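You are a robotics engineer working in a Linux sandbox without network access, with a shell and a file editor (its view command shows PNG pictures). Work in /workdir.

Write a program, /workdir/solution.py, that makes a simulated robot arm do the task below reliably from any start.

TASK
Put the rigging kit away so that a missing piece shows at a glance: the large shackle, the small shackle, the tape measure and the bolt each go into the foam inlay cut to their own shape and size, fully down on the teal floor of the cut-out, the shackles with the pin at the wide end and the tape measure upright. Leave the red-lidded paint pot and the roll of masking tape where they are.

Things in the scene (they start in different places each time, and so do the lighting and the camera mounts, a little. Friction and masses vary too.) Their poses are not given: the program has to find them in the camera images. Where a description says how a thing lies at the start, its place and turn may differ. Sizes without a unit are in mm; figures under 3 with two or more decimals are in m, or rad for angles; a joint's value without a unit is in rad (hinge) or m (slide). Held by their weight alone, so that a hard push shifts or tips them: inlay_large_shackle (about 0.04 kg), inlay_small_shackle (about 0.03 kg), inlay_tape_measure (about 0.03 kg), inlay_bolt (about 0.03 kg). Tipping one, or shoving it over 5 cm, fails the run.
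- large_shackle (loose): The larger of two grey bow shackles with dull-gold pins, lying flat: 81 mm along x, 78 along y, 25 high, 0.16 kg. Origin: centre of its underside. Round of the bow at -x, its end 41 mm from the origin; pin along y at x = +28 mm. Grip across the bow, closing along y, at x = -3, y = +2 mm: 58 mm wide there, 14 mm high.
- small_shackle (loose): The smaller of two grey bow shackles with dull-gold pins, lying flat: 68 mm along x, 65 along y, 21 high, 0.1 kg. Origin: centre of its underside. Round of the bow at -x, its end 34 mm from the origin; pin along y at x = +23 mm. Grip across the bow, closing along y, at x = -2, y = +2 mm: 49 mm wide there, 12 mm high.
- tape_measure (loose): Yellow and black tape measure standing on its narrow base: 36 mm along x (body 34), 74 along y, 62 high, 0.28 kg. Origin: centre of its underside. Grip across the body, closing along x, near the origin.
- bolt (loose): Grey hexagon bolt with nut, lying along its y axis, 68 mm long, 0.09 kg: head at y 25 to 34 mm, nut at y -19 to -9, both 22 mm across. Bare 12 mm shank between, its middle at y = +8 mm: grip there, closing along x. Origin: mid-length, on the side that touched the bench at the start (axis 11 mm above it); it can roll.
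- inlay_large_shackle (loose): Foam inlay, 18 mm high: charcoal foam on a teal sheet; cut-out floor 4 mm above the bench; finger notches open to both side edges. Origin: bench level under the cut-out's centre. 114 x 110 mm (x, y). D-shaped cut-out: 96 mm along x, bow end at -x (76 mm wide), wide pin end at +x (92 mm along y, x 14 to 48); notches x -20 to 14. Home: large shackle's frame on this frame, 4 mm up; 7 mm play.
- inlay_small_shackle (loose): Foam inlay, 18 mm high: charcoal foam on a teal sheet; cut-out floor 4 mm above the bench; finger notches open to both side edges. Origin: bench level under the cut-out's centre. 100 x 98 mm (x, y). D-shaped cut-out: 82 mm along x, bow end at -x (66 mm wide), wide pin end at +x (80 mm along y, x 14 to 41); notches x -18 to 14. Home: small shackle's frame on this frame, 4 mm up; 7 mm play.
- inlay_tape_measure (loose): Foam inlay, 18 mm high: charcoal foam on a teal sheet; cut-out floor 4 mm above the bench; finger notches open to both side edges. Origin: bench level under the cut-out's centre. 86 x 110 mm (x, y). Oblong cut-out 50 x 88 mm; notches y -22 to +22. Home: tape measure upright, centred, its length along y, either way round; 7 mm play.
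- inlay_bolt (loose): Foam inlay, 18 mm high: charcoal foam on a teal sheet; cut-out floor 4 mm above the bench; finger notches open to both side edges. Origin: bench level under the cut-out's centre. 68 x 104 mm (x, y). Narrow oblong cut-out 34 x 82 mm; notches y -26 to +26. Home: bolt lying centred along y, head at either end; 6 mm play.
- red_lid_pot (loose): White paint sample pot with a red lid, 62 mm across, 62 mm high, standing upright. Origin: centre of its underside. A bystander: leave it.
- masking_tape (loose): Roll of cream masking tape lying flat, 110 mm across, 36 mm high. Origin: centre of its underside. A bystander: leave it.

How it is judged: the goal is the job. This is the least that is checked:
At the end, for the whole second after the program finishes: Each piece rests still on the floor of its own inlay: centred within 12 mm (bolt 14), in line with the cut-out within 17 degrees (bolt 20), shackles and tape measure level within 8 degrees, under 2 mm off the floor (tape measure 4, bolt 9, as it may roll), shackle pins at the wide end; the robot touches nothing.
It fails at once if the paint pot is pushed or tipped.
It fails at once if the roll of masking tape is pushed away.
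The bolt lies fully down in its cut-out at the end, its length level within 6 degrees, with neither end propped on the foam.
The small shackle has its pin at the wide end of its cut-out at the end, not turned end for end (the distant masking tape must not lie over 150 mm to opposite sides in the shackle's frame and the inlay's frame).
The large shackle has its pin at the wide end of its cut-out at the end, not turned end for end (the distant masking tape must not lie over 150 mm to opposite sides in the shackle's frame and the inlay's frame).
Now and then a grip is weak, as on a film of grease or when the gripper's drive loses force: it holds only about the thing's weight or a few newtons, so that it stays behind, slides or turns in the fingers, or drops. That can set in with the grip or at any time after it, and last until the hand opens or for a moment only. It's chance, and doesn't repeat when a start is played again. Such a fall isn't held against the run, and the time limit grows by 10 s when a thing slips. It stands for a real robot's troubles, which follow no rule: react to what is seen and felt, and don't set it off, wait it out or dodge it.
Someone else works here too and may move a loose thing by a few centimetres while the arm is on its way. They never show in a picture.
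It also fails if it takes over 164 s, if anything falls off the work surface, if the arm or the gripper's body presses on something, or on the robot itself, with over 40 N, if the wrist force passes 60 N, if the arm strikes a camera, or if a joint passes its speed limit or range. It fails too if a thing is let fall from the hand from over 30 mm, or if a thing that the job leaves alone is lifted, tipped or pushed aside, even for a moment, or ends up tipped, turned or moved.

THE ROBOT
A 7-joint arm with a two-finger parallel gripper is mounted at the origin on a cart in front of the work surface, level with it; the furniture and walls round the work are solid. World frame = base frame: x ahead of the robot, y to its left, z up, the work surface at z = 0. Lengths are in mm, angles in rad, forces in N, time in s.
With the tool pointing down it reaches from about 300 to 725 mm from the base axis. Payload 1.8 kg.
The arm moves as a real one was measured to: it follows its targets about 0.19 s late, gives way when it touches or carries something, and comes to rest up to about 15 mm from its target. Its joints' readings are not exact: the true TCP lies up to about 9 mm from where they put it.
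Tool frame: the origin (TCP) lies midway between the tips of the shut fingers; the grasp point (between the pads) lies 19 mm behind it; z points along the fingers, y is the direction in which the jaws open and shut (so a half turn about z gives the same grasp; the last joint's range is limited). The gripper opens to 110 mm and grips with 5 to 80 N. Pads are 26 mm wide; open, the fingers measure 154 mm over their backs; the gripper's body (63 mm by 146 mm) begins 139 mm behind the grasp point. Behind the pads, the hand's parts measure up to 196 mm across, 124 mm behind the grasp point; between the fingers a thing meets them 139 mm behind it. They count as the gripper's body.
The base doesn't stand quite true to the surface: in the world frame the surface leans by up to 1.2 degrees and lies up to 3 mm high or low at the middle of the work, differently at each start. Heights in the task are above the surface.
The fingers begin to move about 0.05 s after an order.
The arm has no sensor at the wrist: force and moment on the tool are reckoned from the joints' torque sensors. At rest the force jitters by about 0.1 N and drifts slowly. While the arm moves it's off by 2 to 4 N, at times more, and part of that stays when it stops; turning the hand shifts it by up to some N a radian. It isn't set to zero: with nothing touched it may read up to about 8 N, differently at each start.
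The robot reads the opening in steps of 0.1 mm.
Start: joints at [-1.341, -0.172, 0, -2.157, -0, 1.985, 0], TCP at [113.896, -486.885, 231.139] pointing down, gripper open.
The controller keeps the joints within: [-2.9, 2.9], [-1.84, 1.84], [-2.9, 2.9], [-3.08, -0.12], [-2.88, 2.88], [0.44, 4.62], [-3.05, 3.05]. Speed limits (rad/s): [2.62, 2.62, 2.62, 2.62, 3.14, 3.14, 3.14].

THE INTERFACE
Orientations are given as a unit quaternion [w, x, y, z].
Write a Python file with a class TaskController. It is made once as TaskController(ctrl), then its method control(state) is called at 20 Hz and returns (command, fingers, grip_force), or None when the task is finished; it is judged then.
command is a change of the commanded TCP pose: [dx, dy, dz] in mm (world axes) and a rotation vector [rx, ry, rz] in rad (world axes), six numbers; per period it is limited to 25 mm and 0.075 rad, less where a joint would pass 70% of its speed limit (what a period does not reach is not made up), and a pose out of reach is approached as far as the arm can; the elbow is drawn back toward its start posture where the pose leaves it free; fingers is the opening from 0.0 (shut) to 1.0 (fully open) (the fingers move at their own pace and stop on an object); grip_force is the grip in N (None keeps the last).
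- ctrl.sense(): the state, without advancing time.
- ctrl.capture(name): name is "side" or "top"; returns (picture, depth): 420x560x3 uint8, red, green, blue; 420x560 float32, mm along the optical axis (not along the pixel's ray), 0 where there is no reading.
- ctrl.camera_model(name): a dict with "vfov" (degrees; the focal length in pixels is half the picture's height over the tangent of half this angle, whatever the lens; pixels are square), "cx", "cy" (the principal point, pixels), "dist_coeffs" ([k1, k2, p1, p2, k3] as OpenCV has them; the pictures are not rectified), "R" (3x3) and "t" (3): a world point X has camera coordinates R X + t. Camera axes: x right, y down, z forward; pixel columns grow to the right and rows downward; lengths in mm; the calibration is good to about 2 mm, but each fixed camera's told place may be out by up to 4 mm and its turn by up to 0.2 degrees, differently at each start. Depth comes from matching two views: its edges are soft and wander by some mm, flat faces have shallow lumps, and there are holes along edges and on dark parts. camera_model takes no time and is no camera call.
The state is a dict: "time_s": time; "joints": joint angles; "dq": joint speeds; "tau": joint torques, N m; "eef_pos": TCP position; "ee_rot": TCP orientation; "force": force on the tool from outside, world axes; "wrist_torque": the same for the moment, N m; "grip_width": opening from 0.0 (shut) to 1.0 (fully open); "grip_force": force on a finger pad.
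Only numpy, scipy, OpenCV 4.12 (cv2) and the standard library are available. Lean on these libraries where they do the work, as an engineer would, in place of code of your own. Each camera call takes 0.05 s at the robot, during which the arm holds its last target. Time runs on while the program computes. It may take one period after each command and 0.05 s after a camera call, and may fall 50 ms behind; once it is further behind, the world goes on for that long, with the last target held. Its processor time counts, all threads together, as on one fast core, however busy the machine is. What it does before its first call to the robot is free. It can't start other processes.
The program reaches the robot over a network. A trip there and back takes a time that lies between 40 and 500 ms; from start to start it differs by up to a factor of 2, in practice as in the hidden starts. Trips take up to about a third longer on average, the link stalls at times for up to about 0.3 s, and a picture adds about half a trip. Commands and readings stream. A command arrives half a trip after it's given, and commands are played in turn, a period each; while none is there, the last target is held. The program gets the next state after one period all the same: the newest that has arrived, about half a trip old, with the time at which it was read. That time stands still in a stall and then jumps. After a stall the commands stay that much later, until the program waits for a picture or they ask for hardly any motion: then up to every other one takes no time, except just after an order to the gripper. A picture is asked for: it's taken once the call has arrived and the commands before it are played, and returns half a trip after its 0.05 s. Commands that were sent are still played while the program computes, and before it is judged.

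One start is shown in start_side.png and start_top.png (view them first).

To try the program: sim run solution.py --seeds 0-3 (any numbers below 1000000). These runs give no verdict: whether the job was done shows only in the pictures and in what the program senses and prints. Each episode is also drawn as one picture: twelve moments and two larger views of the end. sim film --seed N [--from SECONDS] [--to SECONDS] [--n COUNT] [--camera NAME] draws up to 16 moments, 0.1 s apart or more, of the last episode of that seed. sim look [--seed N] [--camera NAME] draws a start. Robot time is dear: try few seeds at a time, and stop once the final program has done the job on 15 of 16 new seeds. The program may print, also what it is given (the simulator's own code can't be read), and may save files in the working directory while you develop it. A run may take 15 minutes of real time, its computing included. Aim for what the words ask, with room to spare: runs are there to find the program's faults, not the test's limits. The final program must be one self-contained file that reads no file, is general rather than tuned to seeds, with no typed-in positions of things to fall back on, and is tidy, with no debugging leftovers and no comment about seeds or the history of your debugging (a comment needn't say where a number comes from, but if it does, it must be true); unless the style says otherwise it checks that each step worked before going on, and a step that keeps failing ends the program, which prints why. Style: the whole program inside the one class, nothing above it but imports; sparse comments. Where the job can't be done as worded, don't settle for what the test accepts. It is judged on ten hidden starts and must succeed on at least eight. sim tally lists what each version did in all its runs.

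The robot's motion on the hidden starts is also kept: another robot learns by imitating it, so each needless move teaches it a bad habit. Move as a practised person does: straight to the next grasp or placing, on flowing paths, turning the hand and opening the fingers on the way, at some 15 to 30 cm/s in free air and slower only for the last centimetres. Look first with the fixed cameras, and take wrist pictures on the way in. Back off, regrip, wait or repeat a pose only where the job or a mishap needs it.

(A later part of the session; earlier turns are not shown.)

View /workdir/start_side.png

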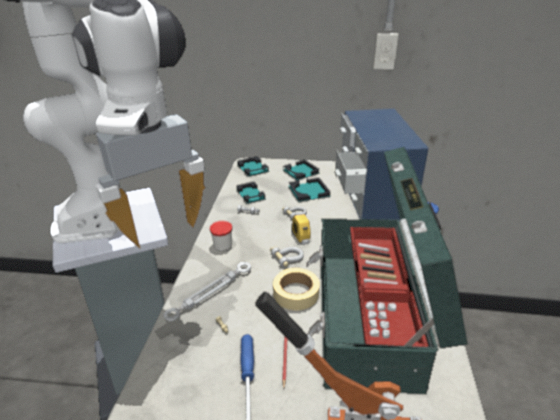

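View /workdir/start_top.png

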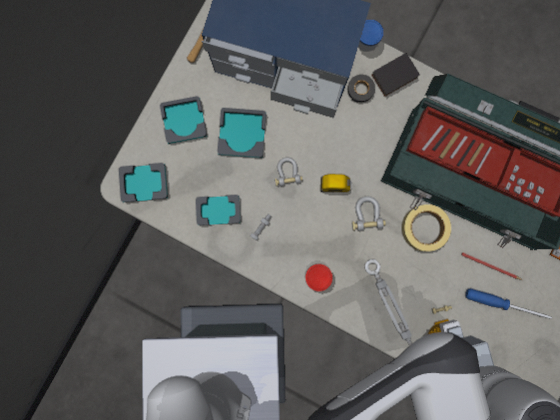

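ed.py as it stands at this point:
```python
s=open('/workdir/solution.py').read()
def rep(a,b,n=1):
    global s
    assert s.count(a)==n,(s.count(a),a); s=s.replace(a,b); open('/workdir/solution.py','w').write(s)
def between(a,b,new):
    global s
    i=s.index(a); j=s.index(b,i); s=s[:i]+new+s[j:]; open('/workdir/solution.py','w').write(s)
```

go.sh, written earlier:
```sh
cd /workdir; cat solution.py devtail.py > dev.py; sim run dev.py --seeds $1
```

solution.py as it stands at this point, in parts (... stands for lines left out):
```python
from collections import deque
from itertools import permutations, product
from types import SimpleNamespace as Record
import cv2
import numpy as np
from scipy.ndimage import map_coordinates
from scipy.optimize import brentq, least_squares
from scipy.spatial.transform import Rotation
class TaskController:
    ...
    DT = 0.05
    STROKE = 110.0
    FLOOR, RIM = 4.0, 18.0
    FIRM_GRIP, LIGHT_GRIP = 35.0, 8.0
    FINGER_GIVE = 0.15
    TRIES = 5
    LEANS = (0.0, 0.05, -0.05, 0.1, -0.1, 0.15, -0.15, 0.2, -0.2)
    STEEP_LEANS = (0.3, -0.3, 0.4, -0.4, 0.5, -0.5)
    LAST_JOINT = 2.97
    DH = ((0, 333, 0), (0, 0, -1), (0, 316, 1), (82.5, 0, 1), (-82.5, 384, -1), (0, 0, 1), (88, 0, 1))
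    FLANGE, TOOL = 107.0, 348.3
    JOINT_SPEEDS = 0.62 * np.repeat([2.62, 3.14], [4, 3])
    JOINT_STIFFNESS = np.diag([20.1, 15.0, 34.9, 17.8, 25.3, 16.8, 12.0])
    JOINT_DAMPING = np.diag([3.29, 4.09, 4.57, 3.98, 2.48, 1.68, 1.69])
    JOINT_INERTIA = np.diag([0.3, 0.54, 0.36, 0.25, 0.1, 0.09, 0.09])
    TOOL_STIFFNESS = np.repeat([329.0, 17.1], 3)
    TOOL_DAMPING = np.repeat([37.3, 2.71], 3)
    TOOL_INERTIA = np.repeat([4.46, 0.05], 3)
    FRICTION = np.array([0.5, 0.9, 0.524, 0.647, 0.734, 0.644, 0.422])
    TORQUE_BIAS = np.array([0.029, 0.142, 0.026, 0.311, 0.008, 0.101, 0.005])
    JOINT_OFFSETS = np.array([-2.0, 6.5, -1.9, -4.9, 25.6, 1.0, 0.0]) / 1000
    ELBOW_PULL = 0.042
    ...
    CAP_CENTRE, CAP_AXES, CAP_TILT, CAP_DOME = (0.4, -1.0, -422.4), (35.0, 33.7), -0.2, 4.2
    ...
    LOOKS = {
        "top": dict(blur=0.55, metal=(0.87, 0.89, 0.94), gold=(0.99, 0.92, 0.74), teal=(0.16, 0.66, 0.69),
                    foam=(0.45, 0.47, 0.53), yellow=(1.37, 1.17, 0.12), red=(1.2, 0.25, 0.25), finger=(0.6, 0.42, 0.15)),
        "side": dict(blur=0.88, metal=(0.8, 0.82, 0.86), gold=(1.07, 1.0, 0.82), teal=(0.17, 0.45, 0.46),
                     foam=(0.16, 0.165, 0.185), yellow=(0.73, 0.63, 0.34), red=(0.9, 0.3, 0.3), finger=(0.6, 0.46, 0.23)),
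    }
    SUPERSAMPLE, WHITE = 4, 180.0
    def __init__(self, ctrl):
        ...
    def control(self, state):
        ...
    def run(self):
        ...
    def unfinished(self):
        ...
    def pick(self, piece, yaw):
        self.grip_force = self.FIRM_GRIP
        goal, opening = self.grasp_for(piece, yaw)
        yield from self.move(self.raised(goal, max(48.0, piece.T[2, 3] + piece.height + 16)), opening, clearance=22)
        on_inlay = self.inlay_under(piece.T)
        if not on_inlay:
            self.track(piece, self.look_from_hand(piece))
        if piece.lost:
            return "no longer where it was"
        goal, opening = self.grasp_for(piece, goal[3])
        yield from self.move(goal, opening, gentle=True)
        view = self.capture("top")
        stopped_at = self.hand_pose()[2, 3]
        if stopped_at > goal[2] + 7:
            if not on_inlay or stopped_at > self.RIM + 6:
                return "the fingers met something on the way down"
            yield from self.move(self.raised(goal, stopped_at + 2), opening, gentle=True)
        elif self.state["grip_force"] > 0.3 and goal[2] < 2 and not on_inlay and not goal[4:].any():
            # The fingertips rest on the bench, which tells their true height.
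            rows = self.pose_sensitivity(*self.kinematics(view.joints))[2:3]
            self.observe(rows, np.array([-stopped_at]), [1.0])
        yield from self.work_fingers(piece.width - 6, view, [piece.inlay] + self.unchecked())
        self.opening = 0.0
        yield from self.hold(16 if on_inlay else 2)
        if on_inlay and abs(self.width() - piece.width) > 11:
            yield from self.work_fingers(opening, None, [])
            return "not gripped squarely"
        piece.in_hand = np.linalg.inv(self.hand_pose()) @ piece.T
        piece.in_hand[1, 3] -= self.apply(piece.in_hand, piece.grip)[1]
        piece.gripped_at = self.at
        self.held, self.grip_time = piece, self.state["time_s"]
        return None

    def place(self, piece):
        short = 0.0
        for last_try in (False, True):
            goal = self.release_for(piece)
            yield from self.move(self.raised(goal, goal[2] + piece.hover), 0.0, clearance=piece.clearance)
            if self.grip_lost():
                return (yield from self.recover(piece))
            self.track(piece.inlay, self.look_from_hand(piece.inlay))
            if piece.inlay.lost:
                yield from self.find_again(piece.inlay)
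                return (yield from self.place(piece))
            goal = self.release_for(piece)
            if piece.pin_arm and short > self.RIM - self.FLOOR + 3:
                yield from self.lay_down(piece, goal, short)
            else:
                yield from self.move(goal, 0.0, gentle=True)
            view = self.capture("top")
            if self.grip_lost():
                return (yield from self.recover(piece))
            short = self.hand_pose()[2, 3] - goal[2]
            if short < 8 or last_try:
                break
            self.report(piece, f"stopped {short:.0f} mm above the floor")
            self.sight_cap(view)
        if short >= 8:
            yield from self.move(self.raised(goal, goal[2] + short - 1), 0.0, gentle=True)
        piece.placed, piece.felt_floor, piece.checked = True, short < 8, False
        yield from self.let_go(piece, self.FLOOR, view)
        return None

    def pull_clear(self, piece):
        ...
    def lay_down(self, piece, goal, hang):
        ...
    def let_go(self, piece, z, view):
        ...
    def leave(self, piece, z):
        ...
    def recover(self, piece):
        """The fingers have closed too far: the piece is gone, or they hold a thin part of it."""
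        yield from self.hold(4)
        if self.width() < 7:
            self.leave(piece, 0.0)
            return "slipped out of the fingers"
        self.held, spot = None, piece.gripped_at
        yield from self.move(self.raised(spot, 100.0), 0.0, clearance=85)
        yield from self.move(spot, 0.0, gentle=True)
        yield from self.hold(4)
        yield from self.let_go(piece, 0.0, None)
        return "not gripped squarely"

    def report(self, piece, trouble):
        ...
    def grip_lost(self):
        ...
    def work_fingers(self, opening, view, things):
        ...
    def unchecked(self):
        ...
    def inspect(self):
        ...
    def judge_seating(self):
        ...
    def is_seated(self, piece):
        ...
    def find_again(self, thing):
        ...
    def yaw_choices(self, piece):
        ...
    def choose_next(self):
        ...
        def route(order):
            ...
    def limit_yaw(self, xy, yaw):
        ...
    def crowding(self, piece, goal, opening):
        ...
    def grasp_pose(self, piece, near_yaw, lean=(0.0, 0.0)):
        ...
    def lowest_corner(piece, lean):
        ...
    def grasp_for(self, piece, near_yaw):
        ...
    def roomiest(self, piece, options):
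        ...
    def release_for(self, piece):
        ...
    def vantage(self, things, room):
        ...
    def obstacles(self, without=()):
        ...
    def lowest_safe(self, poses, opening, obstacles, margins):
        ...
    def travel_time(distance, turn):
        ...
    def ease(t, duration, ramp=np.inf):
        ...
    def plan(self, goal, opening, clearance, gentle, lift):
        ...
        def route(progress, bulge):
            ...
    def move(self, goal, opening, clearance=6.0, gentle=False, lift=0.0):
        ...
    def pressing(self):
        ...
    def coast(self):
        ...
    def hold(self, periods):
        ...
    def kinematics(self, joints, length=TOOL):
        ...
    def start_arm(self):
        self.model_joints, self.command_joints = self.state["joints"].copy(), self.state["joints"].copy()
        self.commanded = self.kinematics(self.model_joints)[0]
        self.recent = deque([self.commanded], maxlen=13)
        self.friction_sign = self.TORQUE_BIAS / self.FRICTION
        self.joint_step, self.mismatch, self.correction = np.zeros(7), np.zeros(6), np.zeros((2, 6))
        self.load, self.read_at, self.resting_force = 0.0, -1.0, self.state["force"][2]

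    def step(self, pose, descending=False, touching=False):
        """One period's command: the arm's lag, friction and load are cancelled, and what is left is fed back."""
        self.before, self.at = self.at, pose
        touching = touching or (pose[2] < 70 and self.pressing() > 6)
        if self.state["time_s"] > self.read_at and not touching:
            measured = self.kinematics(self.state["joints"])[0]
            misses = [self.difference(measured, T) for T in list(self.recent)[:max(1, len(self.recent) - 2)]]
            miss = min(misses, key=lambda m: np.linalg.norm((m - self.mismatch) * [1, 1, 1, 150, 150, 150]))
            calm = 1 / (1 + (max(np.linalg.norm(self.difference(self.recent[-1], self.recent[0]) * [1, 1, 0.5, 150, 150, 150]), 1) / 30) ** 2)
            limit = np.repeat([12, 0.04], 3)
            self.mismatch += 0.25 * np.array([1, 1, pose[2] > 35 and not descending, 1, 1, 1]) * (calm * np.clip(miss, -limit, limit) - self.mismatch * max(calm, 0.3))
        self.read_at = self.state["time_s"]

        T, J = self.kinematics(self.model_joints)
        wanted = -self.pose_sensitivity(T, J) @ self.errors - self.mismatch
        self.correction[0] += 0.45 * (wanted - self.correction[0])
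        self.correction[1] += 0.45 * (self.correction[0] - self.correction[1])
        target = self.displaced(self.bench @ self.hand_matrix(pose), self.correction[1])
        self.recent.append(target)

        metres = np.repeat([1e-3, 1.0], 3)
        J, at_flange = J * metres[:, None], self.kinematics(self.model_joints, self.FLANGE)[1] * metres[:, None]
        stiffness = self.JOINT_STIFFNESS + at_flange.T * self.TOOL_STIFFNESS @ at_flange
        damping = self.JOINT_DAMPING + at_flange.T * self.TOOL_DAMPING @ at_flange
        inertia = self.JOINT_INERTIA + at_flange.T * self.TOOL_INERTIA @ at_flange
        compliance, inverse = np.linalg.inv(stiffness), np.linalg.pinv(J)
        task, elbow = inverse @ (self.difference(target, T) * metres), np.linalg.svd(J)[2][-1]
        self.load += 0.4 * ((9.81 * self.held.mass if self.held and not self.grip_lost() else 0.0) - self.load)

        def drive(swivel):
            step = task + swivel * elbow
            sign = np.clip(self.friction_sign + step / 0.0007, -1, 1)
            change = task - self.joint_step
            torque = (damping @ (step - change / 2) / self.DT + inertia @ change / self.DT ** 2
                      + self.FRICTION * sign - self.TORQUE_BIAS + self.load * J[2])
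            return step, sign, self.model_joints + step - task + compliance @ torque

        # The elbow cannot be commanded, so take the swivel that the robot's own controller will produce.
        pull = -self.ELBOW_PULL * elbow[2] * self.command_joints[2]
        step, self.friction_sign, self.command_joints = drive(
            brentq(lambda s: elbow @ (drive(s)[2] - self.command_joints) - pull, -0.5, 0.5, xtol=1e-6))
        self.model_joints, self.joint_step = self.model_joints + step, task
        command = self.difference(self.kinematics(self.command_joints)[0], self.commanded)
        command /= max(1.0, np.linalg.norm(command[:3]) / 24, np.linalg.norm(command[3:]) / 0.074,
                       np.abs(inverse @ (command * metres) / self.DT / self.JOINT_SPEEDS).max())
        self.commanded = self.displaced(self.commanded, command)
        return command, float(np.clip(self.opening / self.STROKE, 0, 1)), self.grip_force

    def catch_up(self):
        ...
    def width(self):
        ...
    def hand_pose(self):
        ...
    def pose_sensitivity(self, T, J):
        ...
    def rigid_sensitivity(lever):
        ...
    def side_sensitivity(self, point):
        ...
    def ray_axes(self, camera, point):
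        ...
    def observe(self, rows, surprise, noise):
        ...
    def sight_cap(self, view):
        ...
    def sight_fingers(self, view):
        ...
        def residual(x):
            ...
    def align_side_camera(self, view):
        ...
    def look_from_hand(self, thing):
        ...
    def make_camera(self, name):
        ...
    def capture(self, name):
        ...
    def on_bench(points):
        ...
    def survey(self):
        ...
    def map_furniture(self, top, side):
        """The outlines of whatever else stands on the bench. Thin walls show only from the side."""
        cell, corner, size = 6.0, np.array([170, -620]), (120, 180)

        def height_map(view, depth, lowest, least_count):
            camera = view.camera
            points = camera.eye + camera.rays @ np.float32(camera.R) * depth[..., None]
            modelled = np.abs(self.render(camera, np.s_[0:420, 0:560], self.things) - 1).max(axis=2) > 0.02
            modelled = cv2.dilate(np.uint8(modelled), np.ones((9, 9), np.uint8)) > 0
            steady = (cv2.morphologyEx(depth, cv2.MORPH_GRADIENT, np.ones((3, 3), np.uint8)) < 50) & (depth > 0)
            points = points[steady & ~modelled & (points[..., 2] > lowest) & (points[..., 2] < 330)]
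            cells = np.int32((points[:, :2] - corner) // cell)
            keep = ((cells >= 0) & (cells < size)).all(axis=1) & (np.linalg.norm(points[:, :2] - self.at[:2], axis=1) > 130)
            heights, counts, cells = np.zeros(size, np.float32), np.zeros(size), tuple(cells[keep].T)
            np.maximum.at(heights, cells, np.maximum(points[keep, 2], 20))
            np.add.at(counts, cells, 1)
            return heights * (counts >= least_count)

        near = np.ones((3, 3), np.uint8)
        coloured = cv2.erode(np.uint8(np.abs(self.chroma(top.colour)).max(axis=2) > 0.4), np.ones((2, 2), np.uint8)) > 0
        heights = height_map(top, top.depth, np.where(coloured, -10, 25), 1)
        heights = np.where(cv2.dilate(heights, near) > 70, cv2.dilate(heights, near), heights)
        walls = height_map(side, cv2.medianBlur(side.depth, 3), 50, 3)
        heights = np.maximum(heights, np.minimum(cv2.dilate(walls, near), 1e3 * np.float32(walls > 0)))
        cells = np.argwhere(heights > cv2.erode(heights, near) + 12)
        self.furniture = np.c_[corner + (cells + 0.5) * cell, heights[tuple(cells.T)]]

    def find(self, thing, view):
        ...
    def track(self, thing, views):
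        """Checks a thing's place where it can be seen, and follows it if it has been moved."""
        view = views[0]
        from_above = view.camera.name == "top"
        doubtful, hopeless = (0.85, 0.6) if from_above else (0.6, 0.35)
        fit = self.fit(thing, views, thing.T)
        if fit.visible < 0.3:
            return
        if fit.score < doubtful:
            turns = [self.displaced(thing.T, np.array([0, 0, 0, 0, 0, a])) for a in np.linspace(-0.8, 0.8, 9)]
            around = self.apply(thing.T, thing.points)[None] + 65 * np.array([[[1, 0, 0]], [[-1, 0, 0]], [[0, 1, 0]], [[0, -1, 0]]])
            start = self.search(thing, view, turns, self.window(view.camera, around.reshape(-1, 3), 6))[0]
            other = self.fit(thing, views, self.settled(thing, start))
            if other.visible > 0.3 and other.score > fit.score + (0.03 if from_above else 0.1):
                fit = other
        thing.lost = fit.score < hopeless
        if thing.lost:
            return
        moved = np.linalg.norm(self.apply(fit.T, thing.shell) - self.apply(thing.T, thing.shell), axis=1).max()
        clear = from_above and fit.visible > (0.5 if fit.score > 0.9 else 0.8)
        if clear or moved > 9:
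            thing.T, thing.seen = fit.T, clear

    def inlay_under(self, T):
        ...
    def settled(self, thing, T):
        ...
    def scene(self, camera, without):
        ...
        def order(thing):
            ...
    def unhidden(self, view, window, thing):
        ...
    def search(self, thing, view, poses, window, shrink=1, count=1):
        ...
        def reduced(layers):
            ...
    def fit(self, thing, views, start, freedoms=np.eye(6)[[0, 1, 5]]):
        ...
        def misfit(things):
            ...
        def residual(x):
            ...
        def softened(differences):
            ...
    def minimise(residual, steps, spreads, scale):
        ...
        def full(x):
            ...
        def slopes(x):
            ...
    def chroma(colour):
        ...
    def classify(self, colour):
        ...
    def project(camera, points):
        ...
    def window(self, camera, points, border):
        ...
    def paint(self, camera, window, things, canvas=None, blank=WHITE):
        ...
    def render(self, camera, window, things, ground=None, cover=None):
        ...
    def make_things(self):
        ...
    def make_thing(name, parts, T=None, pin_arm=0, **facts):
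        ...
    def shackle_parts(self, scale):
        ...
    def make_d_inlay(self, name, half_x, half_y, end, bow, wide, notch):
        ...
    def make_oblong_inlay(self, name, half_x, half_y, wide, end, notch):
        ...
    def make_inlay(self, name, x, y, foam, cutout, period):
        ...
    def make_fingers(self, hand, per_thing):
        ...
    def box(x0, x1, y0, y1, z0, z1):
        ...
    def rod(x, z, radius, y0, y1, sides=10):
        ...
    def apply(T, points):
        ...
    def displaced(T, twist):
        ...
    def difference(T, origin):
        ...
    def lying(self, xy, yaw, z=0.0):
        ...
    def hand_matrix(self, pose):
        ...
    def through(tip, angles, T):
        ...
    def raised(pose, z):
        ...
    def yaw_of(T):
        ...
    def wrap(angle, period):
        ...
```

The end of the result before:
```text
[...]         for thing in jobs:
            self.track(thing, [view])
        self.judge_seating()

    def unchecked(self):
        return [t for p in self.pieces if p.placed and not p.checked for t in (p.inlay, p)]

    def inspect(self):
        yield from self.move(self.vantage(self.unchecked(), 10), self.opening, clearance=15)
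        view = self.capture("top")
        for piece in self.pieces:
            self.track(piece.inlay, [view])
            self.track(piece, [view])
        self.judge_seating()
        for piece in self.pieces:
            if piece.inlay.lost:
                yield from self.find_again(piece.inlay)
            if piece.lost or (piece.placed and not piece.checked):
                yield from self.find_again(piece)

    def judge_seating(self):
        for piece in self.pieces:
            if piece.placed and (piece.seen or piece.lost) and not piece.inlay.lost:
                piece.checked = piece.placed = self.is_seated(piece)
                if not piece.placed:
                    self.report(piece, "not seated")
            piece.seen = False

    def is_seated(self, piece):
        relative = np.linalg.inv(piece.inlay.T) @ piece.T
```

```bash
cd /workdir && cat > e7.py <<'E'
from ed import *
rep("        if self.width() < 7:\n","        if self.width() < 7 or self.state[\"grip_force\"] < 3:\n")
rep("        piece.gripped_at = self.at\n","        piece.gripped_at, piece.felt_floor = self.at, False\n")
rep("    def place(self, piece):\n","    def place(self, piece, inlay_refound=False):\n")
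rep('''            self.track(piece.inlay, self.look_from_hand(piece.inlay))
            if piece.inlay.lost:
                yield from self.find_again(piece.inlay)
                return (yield from self.place(piece))
''','''            if not inlay_refound:
                self.track(piece.inlay, self.look_from_hand(piece.inlay))
            if piece.inlay.lost:
                yield from self.find_again(piece.inlay)
                return (yield from self.place(piece, inlay_refound=True))
''')
rep('''        thing.lost = fit.score < hopeless
        if thing.lost:
            return
        moved = np.linalg.norm(self.apply(fit.T, thing.shell) - self.apply(thing.T, thing.shell), axis=1).max()
        clear = from_above and fit.visible > (0.5 if fit.score > 0.9 else 0.8)
        if clear or moved > 9:
''','''        moved = np.linalg.norm(self.apply(fit.T, thing.shell) - self.apply(thing.T, thing.shell), axis=1).max() > 9
        clear = from_above and fit.visible > (0.5 if fit.score > 0.9 else 0.8)
        thing.lost = fit.score < (0.6 if from_above or moved else 0.35)
        if (clear or moved) and not thing.lost:
''')
rep("        doubtful, hopeless = (0.85, 0.6) if from_above else (0.6, 0.35)\n","")
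rep("if fit.score < doubtful:","if fit.score < (0.85 if from_above else 0.6):")
rep('''        self.load, self.read_at, self.resting_force = 0.0, -1.0, self.state["force"][2]
''','''        self.load, self.read_at, self.resting_force = 0.0, -1.0, self.state["force"][2]
''')
rep("np.minimum(cv2.dilate(walls, near), 1e3 * np.float32(walls > 0))","cv2.dilate(walls, near) * (walls > 0)")
between("            calm = 1 /","        self.read_at = self.state",'''            swept = np.linalg.norm(self.difference(self.recent[-1], self.recent[0]) * [1, 1, 0.5, 150, 150, 150])
            calm, limit = 1 / (1 + (swept / 30) ** 2), np.repeat([12, 0.04], 3)
            gain = 0.25 * np.array([1, 1, pose[2] > 35 and not descending, 1, 1, 1])
            self.mismatch += gain * (calm * np.clip(miss, -limit, limit) - self.mismatch * max(calm, 0.3))
''')
rep("""        self.held, spot = None, piece.gripped_at
""","""        self.held, spot = None, piece.gripped_at
        piece.T = self.hand_matrix(spot) @ piece.in_hand
""")
E
python e7.py; python - <<'E'
import ast,re
s=open('/workdir/solution.py').read(); t=ast.parse(s)
for n in t.body[-1].body:
    names=[n.name] if isinstance(n,ast.FunctionDef) else [x.id for a in getattr(n,'targets',[]) for x in ast.walk(a) if isinstance(x,ast.Name)]
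    for k in names:
        if len(re.findall(r'\b'+k+r'\b',s))<2: print('unused',k)
print([i+1 for i,l in enumerate(s.split('\n')) if len(l)>135], s.count('\n'))
E
grep -n "#" solution.py; OMP_NUM_THREADS=1 sim run solution.py --seeds 1000-1003
```

```text
unused __init__
unused control
[686, 893, 906, 1036, 1038, 1044, 1071, 1090] 1153
44:    # The dark oval cap on the wrist, in the tool frame with the last joint at zero.
47:    # Colours are relative to the bench's.
60:        # Unknowns: 7 joint offsets, shift and turn of the base and of the side camera, depth offset.
63:        # The cameras compress highlights; this table undoes it.
77:    # ---- The job
121:            # The fingertips rest on the bench, which tells their true height.
289:    # ---- Choosing grasps
340:            # Keep the fingers as near to the notches as the piece allows.
388:        # The arm as balls: back towards the base, to the left, above the fingertips, radius.
407:    # ---- Paths
526:    # ---- The arm
585:        # The elbow cannot be commanded, so take the swivel that the robot's own controller will produce.
613:    # ---- Calibration of the arm and the side camera against the top camera
729:    # ---- Finding things
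978:    # ---- Rendering
1024:    # ---- Models, each a list of convex parts
1078:        # The outer face at the bow end does not show in the pictures, so only the foam's top is drawn there.
1113:    # ---- Poses
seed 1000: ran (43.72 s, 1.79 s of it while the program computed)
  peaks (forces smoothed over 0.04 s; joint_speed as a share of its limit): {'wrist_N': 5.87, 'joint_speed': 0.49}; upsets: ['large_shackle was moved 30 mm at 5.9 s']
  printed:
    All four pieces are seated in their inlays.
seed 1001: ran (49.86 s, 1.44 s of it while the program computed)
  peaks (forces smoothed over 0.04 s; joint_speed as a share of its limit): {'wrist_N': 11.39, 'joint_speed': 0.39}; upsets: ['large_shackle was moved 31 mm at 3.8 s']
  printed:
    28.4 s, tape measure: stopped 11 mm above the floor
    43.1 s, small shackle: stopped 10 mm above the floor
    All four pieces are seated in their inlays.
seed 1002: ran (41.96 s, 0.94 s of it while the program computed)
  peaks (forces smoothed over 0.04 s; joint_speed as a share of its limit): {'wrist_N': 4.83, 'joint_speed': 0.57}
  printed:
    All four pieces are seated in their inlays.
seed 1003: ran (42.93 s, 1.66 s of it while the program computed)
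  peaks (forces smoothed over 0.04 s; joint_speed as a share of its limit): {'wrist_N': 5.08, 'joint_speed': 0.59}; upsets: ['large_shackle was moved 34 mm at 3.1 s']
  printed:
    All four pieces are seated in their inlays.
seed 1000 drawn, picture: /workdir/pics/film_75_1000.png
seed 1001 drawn, picture: /workdir/pics/film_75_1001.png
seed 1002 drawn, picture: /workdir/pics/film_75_1002.png
seed 1003 drawn, picture: /workdir/pics/film_75_1003.png
4 run
```

```bash
cd /workdir && cat > ends.py <<'E'
import sys,glob,os,cv2,numpy as np
ims=[]
for s in sys.argv[1:]:
    f=max(glob.glob('pics/film_*_%s.png'%s),key=os.path.getmtime); im=cv2.imread(f)
    a=cv2.resize(im[760:990,90:350],None,fx=1.9,fy=1.9,interpolation=cv2.INTER_CUBIC); b=cv2.resize(im[815:930,830:980],None,fx=3.29,fy=2.4,interpolation=cv2.INTER_CUBIC)
    b=cv2.resize(b,(a.shape[1],b.shape[0])); cv2.putText(a,s,(5,25),0,.9,(0,255,255),2); ims.append(np.vstack([a,b]))
cv2.imwrite('a.png',np.vstack([np.hstack(ims[k:k+4]) for k in range(0,len(ims),4)]))
E
python ends.py 1000 1001 1002 1003; OMP_NUM_THREADS=1 bash go.sh 1001
```

View /workdir/a.png

```text
seed 1001: ran (43.11 s, 0.83 s of it while the program computed)
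  peaks (forces smoothed over 0.04 s; joint_speed as a share of its limit): {'wrist_N': 7.0, 'joint_speed': 0.39}; upsets: ['large_shackle was moved 31 mm at 3.2 s']
  printed:
    SEAT bolt True off [ 5.8 -0.2] 1.2 deg
    SEAT large shackle True off [ 0.8 -0.6] -0.6 deg
    SEAT tape measure True off [ 1.2 -0. ] 0.8 deg
    SEAT small shackle True off [ 0.7 -0. ] 5.5 deg
    All four pieces are seated in their inlays.
    log 686847 errors [-3.4  8.2 -2.  -6.1 27.1  0.8  0. ]
seed 1001 drawn, picture: /workdir/pics/film_76_1001.png
1 run
```

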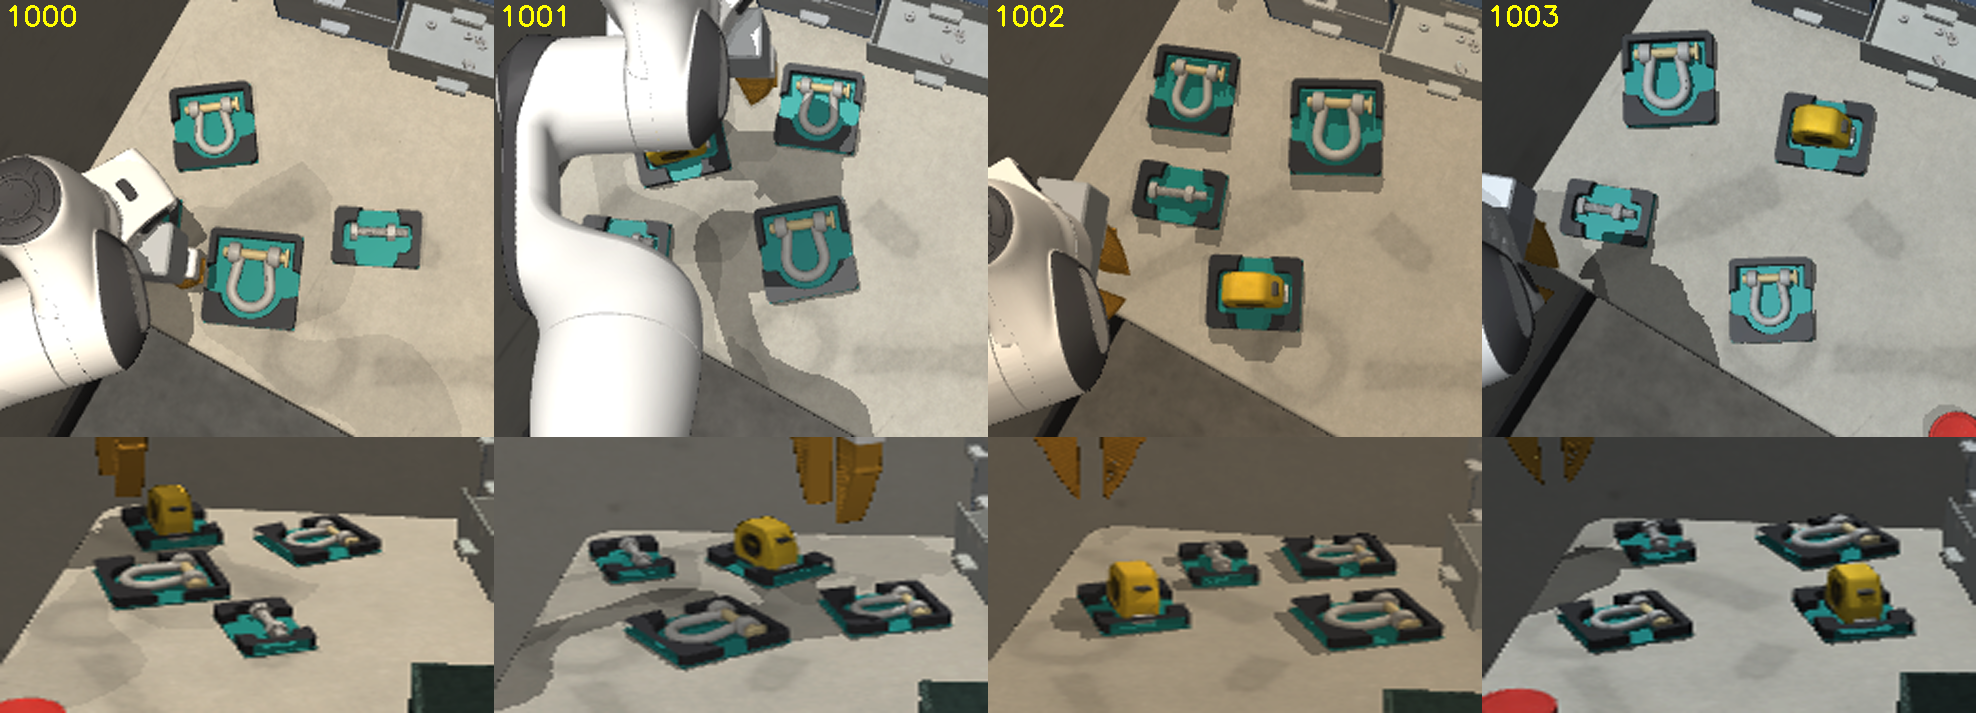

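```bash
cd /workdir && grep -E "side|move|hand err" data/r_686847.txt | cut -c1-130; python - <<'E'
import re,glob,numpy as np
np.set_printoptions(suppress=True,precision=1,linewidth=200)
R={}
for f in glob.glob('/workdir/data/r_*.txt'):
    if '788804' in f or '219887' in f or '002885' in f: continue
    for l in open(f):
        m=re.search(r'fit (.{20}) side\S* +d \[(.*?)\] \[(.*?)\] sc (\S+) vis (\S+)',l)
        if m:
            d=np.array(m.group(2).split(),float); a=np.array(m.group(3).split(),float)
            if d[2]==0 and not a[:2].any() and float(m.group(5))>.3: R.setdefault(m.group(1),[]).append((np.hypot(*d[:2])+abs(a[2])*(65 if 'inlay' in m.group(1) else 40),float(m.group(4)),*d[:2],a[2]*100))
for k,v in R.items(): v=np.array(sorted(v)); print(k,len(v),v[:,0][-8:],v[-4:,1:].tolist())
E
```

```text
  0.5 move [ 375.27 -309.73   48.     -1.53    0.      0.  ] open 44 {'clearance': 22}
  3.4   side: hand err [ 0.4  1.8 -2.1  0.6  2.5  1.2] w 44.0 gf 0.0 F [-2.5  0.2  0. ]
  3.7   top: hand err [ 0.8  2.3 -2.1  1.7  1.6 -0.2] w 44.0 gf 0.0 F [-2.6  0.  -0.5]
  3.7     fit bolt                 side+top d [ 0.4 -1.8  0. ] [ 0.    0.   -0.02] sc 0.91 vis 0.99
  3.7 move [ 375.27 -309.73    1.     -1.53    0.      0.  ] open 44 {'gentle': True}
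  5.4   top: hand err [-0.5 -0.3 -0.9  0.5 -0.3  0.1] w 44.4 gf 2.5 F [-2.7  0.8  5.7]
  5.7 move [498.29 142.58  46.33  -1.68   0.     0.  ] open 0 {'clearance': 36}
  8.9   side: hand err [-0.9 -1.1 -2.3  0.9  4.4 -1. ] w 13.6 gf 35.0 F [-1.3 -0.6 -0.4]
  9.2   top: hand err [ 0.1 -0.2 -0.2  1.2  0.3 -0.4] w 13.6 gf 35.0 F [ 0.  -1.   0.1]
  9.2     fit bolt inlay           side+top d [0.1 0.5 0. ] [ 0.    0.   -0.01] sc 0.95 vis 0.96
  9.2 move [498.29 142.58   4.33  -1.68   0.     0.  ] open 0 {'gentle': True}
 10.6   top: hand err [ 0.1 -0.5 -0.7  0.6  0.  -0.9] w 13.8 gf 36.0 F [-2.2  0.1  4.3]
 10.8 move [ 583.74 -198.64   48.     -2.4     0.      0.  ] open 72 {'clearance': 22}
 13.3   side: hand err [-0.6  1.1 -1.   0.4  2.3  0.9] w 72.0 gf 0.0 F [-0.6 -0.6  0.6]
 13.3     fit large shackle        side     d [-0.8 -0.8  0. ] [0. 0. 0.] sc 0.91 vis 1.00
 13.3 move [ 583.74 -198.64    1.     -2.4     0.      0.  ] open 72 {'gentle': True}
 14.8   top: hand err [ 1.  -0.1 -0.8  0.3 -2.8 -0.5] w 72.0 gf 0.0 F [-0.7 -0.1  1.2]
 15.1 move [484.47 -80.95  80.04   0.13   0.     0.  ] open 0 {'clearance': 60}
 18.2   side: hand err [-0.4  0.4  0.1 -0.8  0.2  0.7] w 58.1 gf 35.7 F [-4.8 -2.3 -1.6]
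 18.2     fit large shackle inlay  side     d [ 0.4 -0.3  0. ] [0.   0.   0.01] sc 0.96 vis 0.94
 18.2 move [484.47 -80.95   4.04   0.13   0.     0.  ] open 0 {'gentle': True}
 20.2   top: hand err [ 0.2 -0.2 -0.3  0.9 -0.9 -1.1] w 58.1 gf 35.7 F [-4.5 -1.6  0.7]
 20.4 move [ 387.87 -199.39   76.2    -0.6     0.      0.  ] open 58 {'clearance': 22}
 22.3   side: hand err [-0.2  0.1 -2.8 -1.   2.8  0.5] w 58.0 gf 0.0 F [-3.5  1.1  1.5]
 22.3     fit tape measure         side     d [ 0.8 -0.6  0. ] [ 0.    0.   -0.12] sc 0.94 vis 0.87
 22.3 move [ 387.87 -199.39   12.     -0.6     0.      0.  ] open 58 {'gentle': True}
 23.9   top: hand err [-0.4  0.6 -2.4  1.4  0.5 -0.3] w 58.0 gf 0.0 F [-4.  -1.3  1.5]
 24.3 move [621.77  68.26  49.24  -1.37   0.     0.  ] open 0 {'clearance': 22}
 26.6   side: hand err [ 0.1 -0.6  0.5 -2.9  0.1 -0.4] w 37.8 gf 34.6 F [-3.   0.2 -3. ]
 26.6     fit tape measure inlay   side     d [-0.3  1.2  0. ] [ 0.    0.   -0.02] sc 0.91 vis 0.87
 26.6 move [621.77  68.26  13.24  -1.37   0.     0.  ] open 0 {'gentle': True}
 28.0   top: hand err [ 0.4  0.2  0.3  0.6 -1.1  0.3] w 37.8 gf 34.6 F [-2.8  0.2 -2.2]
 28.3 move [ 602.62 -354.15   48.     -3.5     0.1     0.  ] open 71 {'clearance': 22}
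 31.5   side: hand err [-1.5  2.6 -0.4  2.8  1.9  1.2] w 71.0 gf 0.0 F [-1.1 -3.3  0.8]
 31.7   top: hand err [-1.5  2.6 -0.3  2.7  1.9  1.2] w 71.0 gf 0.0 F [-0.7 -3.4  0.6]
 31.7     fit small shackle        side+top d [0. 0. 0.] [0. 0. 0.] sc 0.00 vis 0.00
 31.7 move [ 602.62 -354.15    2.     -3.5     0.1     0.  ] open 71 {'gentle': True}
 33.3   top: hand err [ 0.2 -0.9 -0.8 -0.6 -0.4 -0.5] w 71.0 gf 0.2 F [ 0.  -4.4  1.2]
 33.6 move [657.68 -99.89  82.37  -0.05   0.05   0.  ] open 0 {'clearance': 60}
 38.0   side: hand err [ 0.5 -0.4 -1.6 -1.2  0.4 -2.1] w 48.3 gf 35.0 F [-4.3 -0.5 -0.3]
 38.0     fit small shackle inlay  side     d [0.3 0.4 0. ] [0. 0. 0.] sc 0.96 vis 1.00
 38.0 move [657.68 -99.89   6.37  -0.05   0.05   0.  ] open 0 {'gentle': True}
 39.8   top: hand err [-1.2  0.3  0.5  0.1  1.8 -1.1] w 48.3 gf 35.0 F [-4.3  0.2  0.6]
 40.1 move [657.68   0.11 100.    -0.05   0.     0.  ] open 63 {'clearance': 15}
 41.6   top: hand err [ 0.5  0.1 -1.1 -1.4 -1.3  0.8] w 63.0 gf 0.0 F [-4.8 -2.7  0.5]
tape measure         14 [2.7 3.5 4.5 4.7 5.3 5.6 5.7 5.8] [[0.91, -0.2, -1.3, -10.0], [0.95, 1.5, 0.4, -10.0], [0.92, -1.7, -0.2, -10.0], [0.94, 0.8, -0.6, -12.0]]
tape measure inlay   15 [2.5 2.6 2.8 2.8 2.9 4.2 4.8 7.4] [[0.88, 1.0, 2.0, 1.0], [0.86, 1.5, 2.5, 2.0], [0.9, 1.2, 2.6, -3.0], [0.87, 2.4, 2.5, -6.0]]
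large shackle        17 [ 1.8  1.9  2.   2.1  2.4  2.7  5.5 15.1] [[0.91, -0.3, -2.0, -1.0], [0.88, -1.2, -2.0, 1.0], [0.89, -2.4, -4.5, 1.0], [0.89, 8.5, 12.0, 1.0]]
large shackle inlay  14 [1.4 1.9 2.1 2.8 3.7 4.4 4.9 7.3] [[0.91, 0.3, -2.4, -2.0], [0.89, -0.8, -3.0, -2.0], [0.82, 0.5, 4.2, -1.0], [0.92, -1.0, -6.6, 1.0]]
bolt                 15 [2.4 2.6 2.8 2.9 2.9 3.2 3.4 3.5] [[0.86, -0.8, -2.4, 1.0], [0.91, -1.1, -2.1, -2.0], [0.86, -0.8, -1.2, 5.0], [0.93, -1.3, -2.8, -1.0]]
bolt inlay           15 [1.8 2.2 2.7 3.2 3.4 5.4 5.7 6.4] [[0.88, 1.1, 0.9, 3.0], [0.9, 1.4, 3.2, -3.0], [0.89, 1.6, 1.8, -5.0], [0.89, 1.8, 4.1, -3.0]]
small shackle        11 [ 0.6  0.9  1.4  1.5  1.8  1.9  2.5 10.9] [[0.76, 0.0, -1.4, -1.0], [0.89, -1.0, -1.1, 1.0], [0.92, -0.8, -1.5, 2.0], [0.89, -4.1, 5.0, 11.0]]
small shackle inlay  14 [1.4 1.5 1.9 2.  2.6 4.  4.9 5.1] [[0.92, -0.7, -2.5, 0.0], [0.85, -1.6, 1.2, -3.0], [0.9, -0.5, -2.9, -3.0], [0.91, -0.6, -2.4, -4.0]]
```

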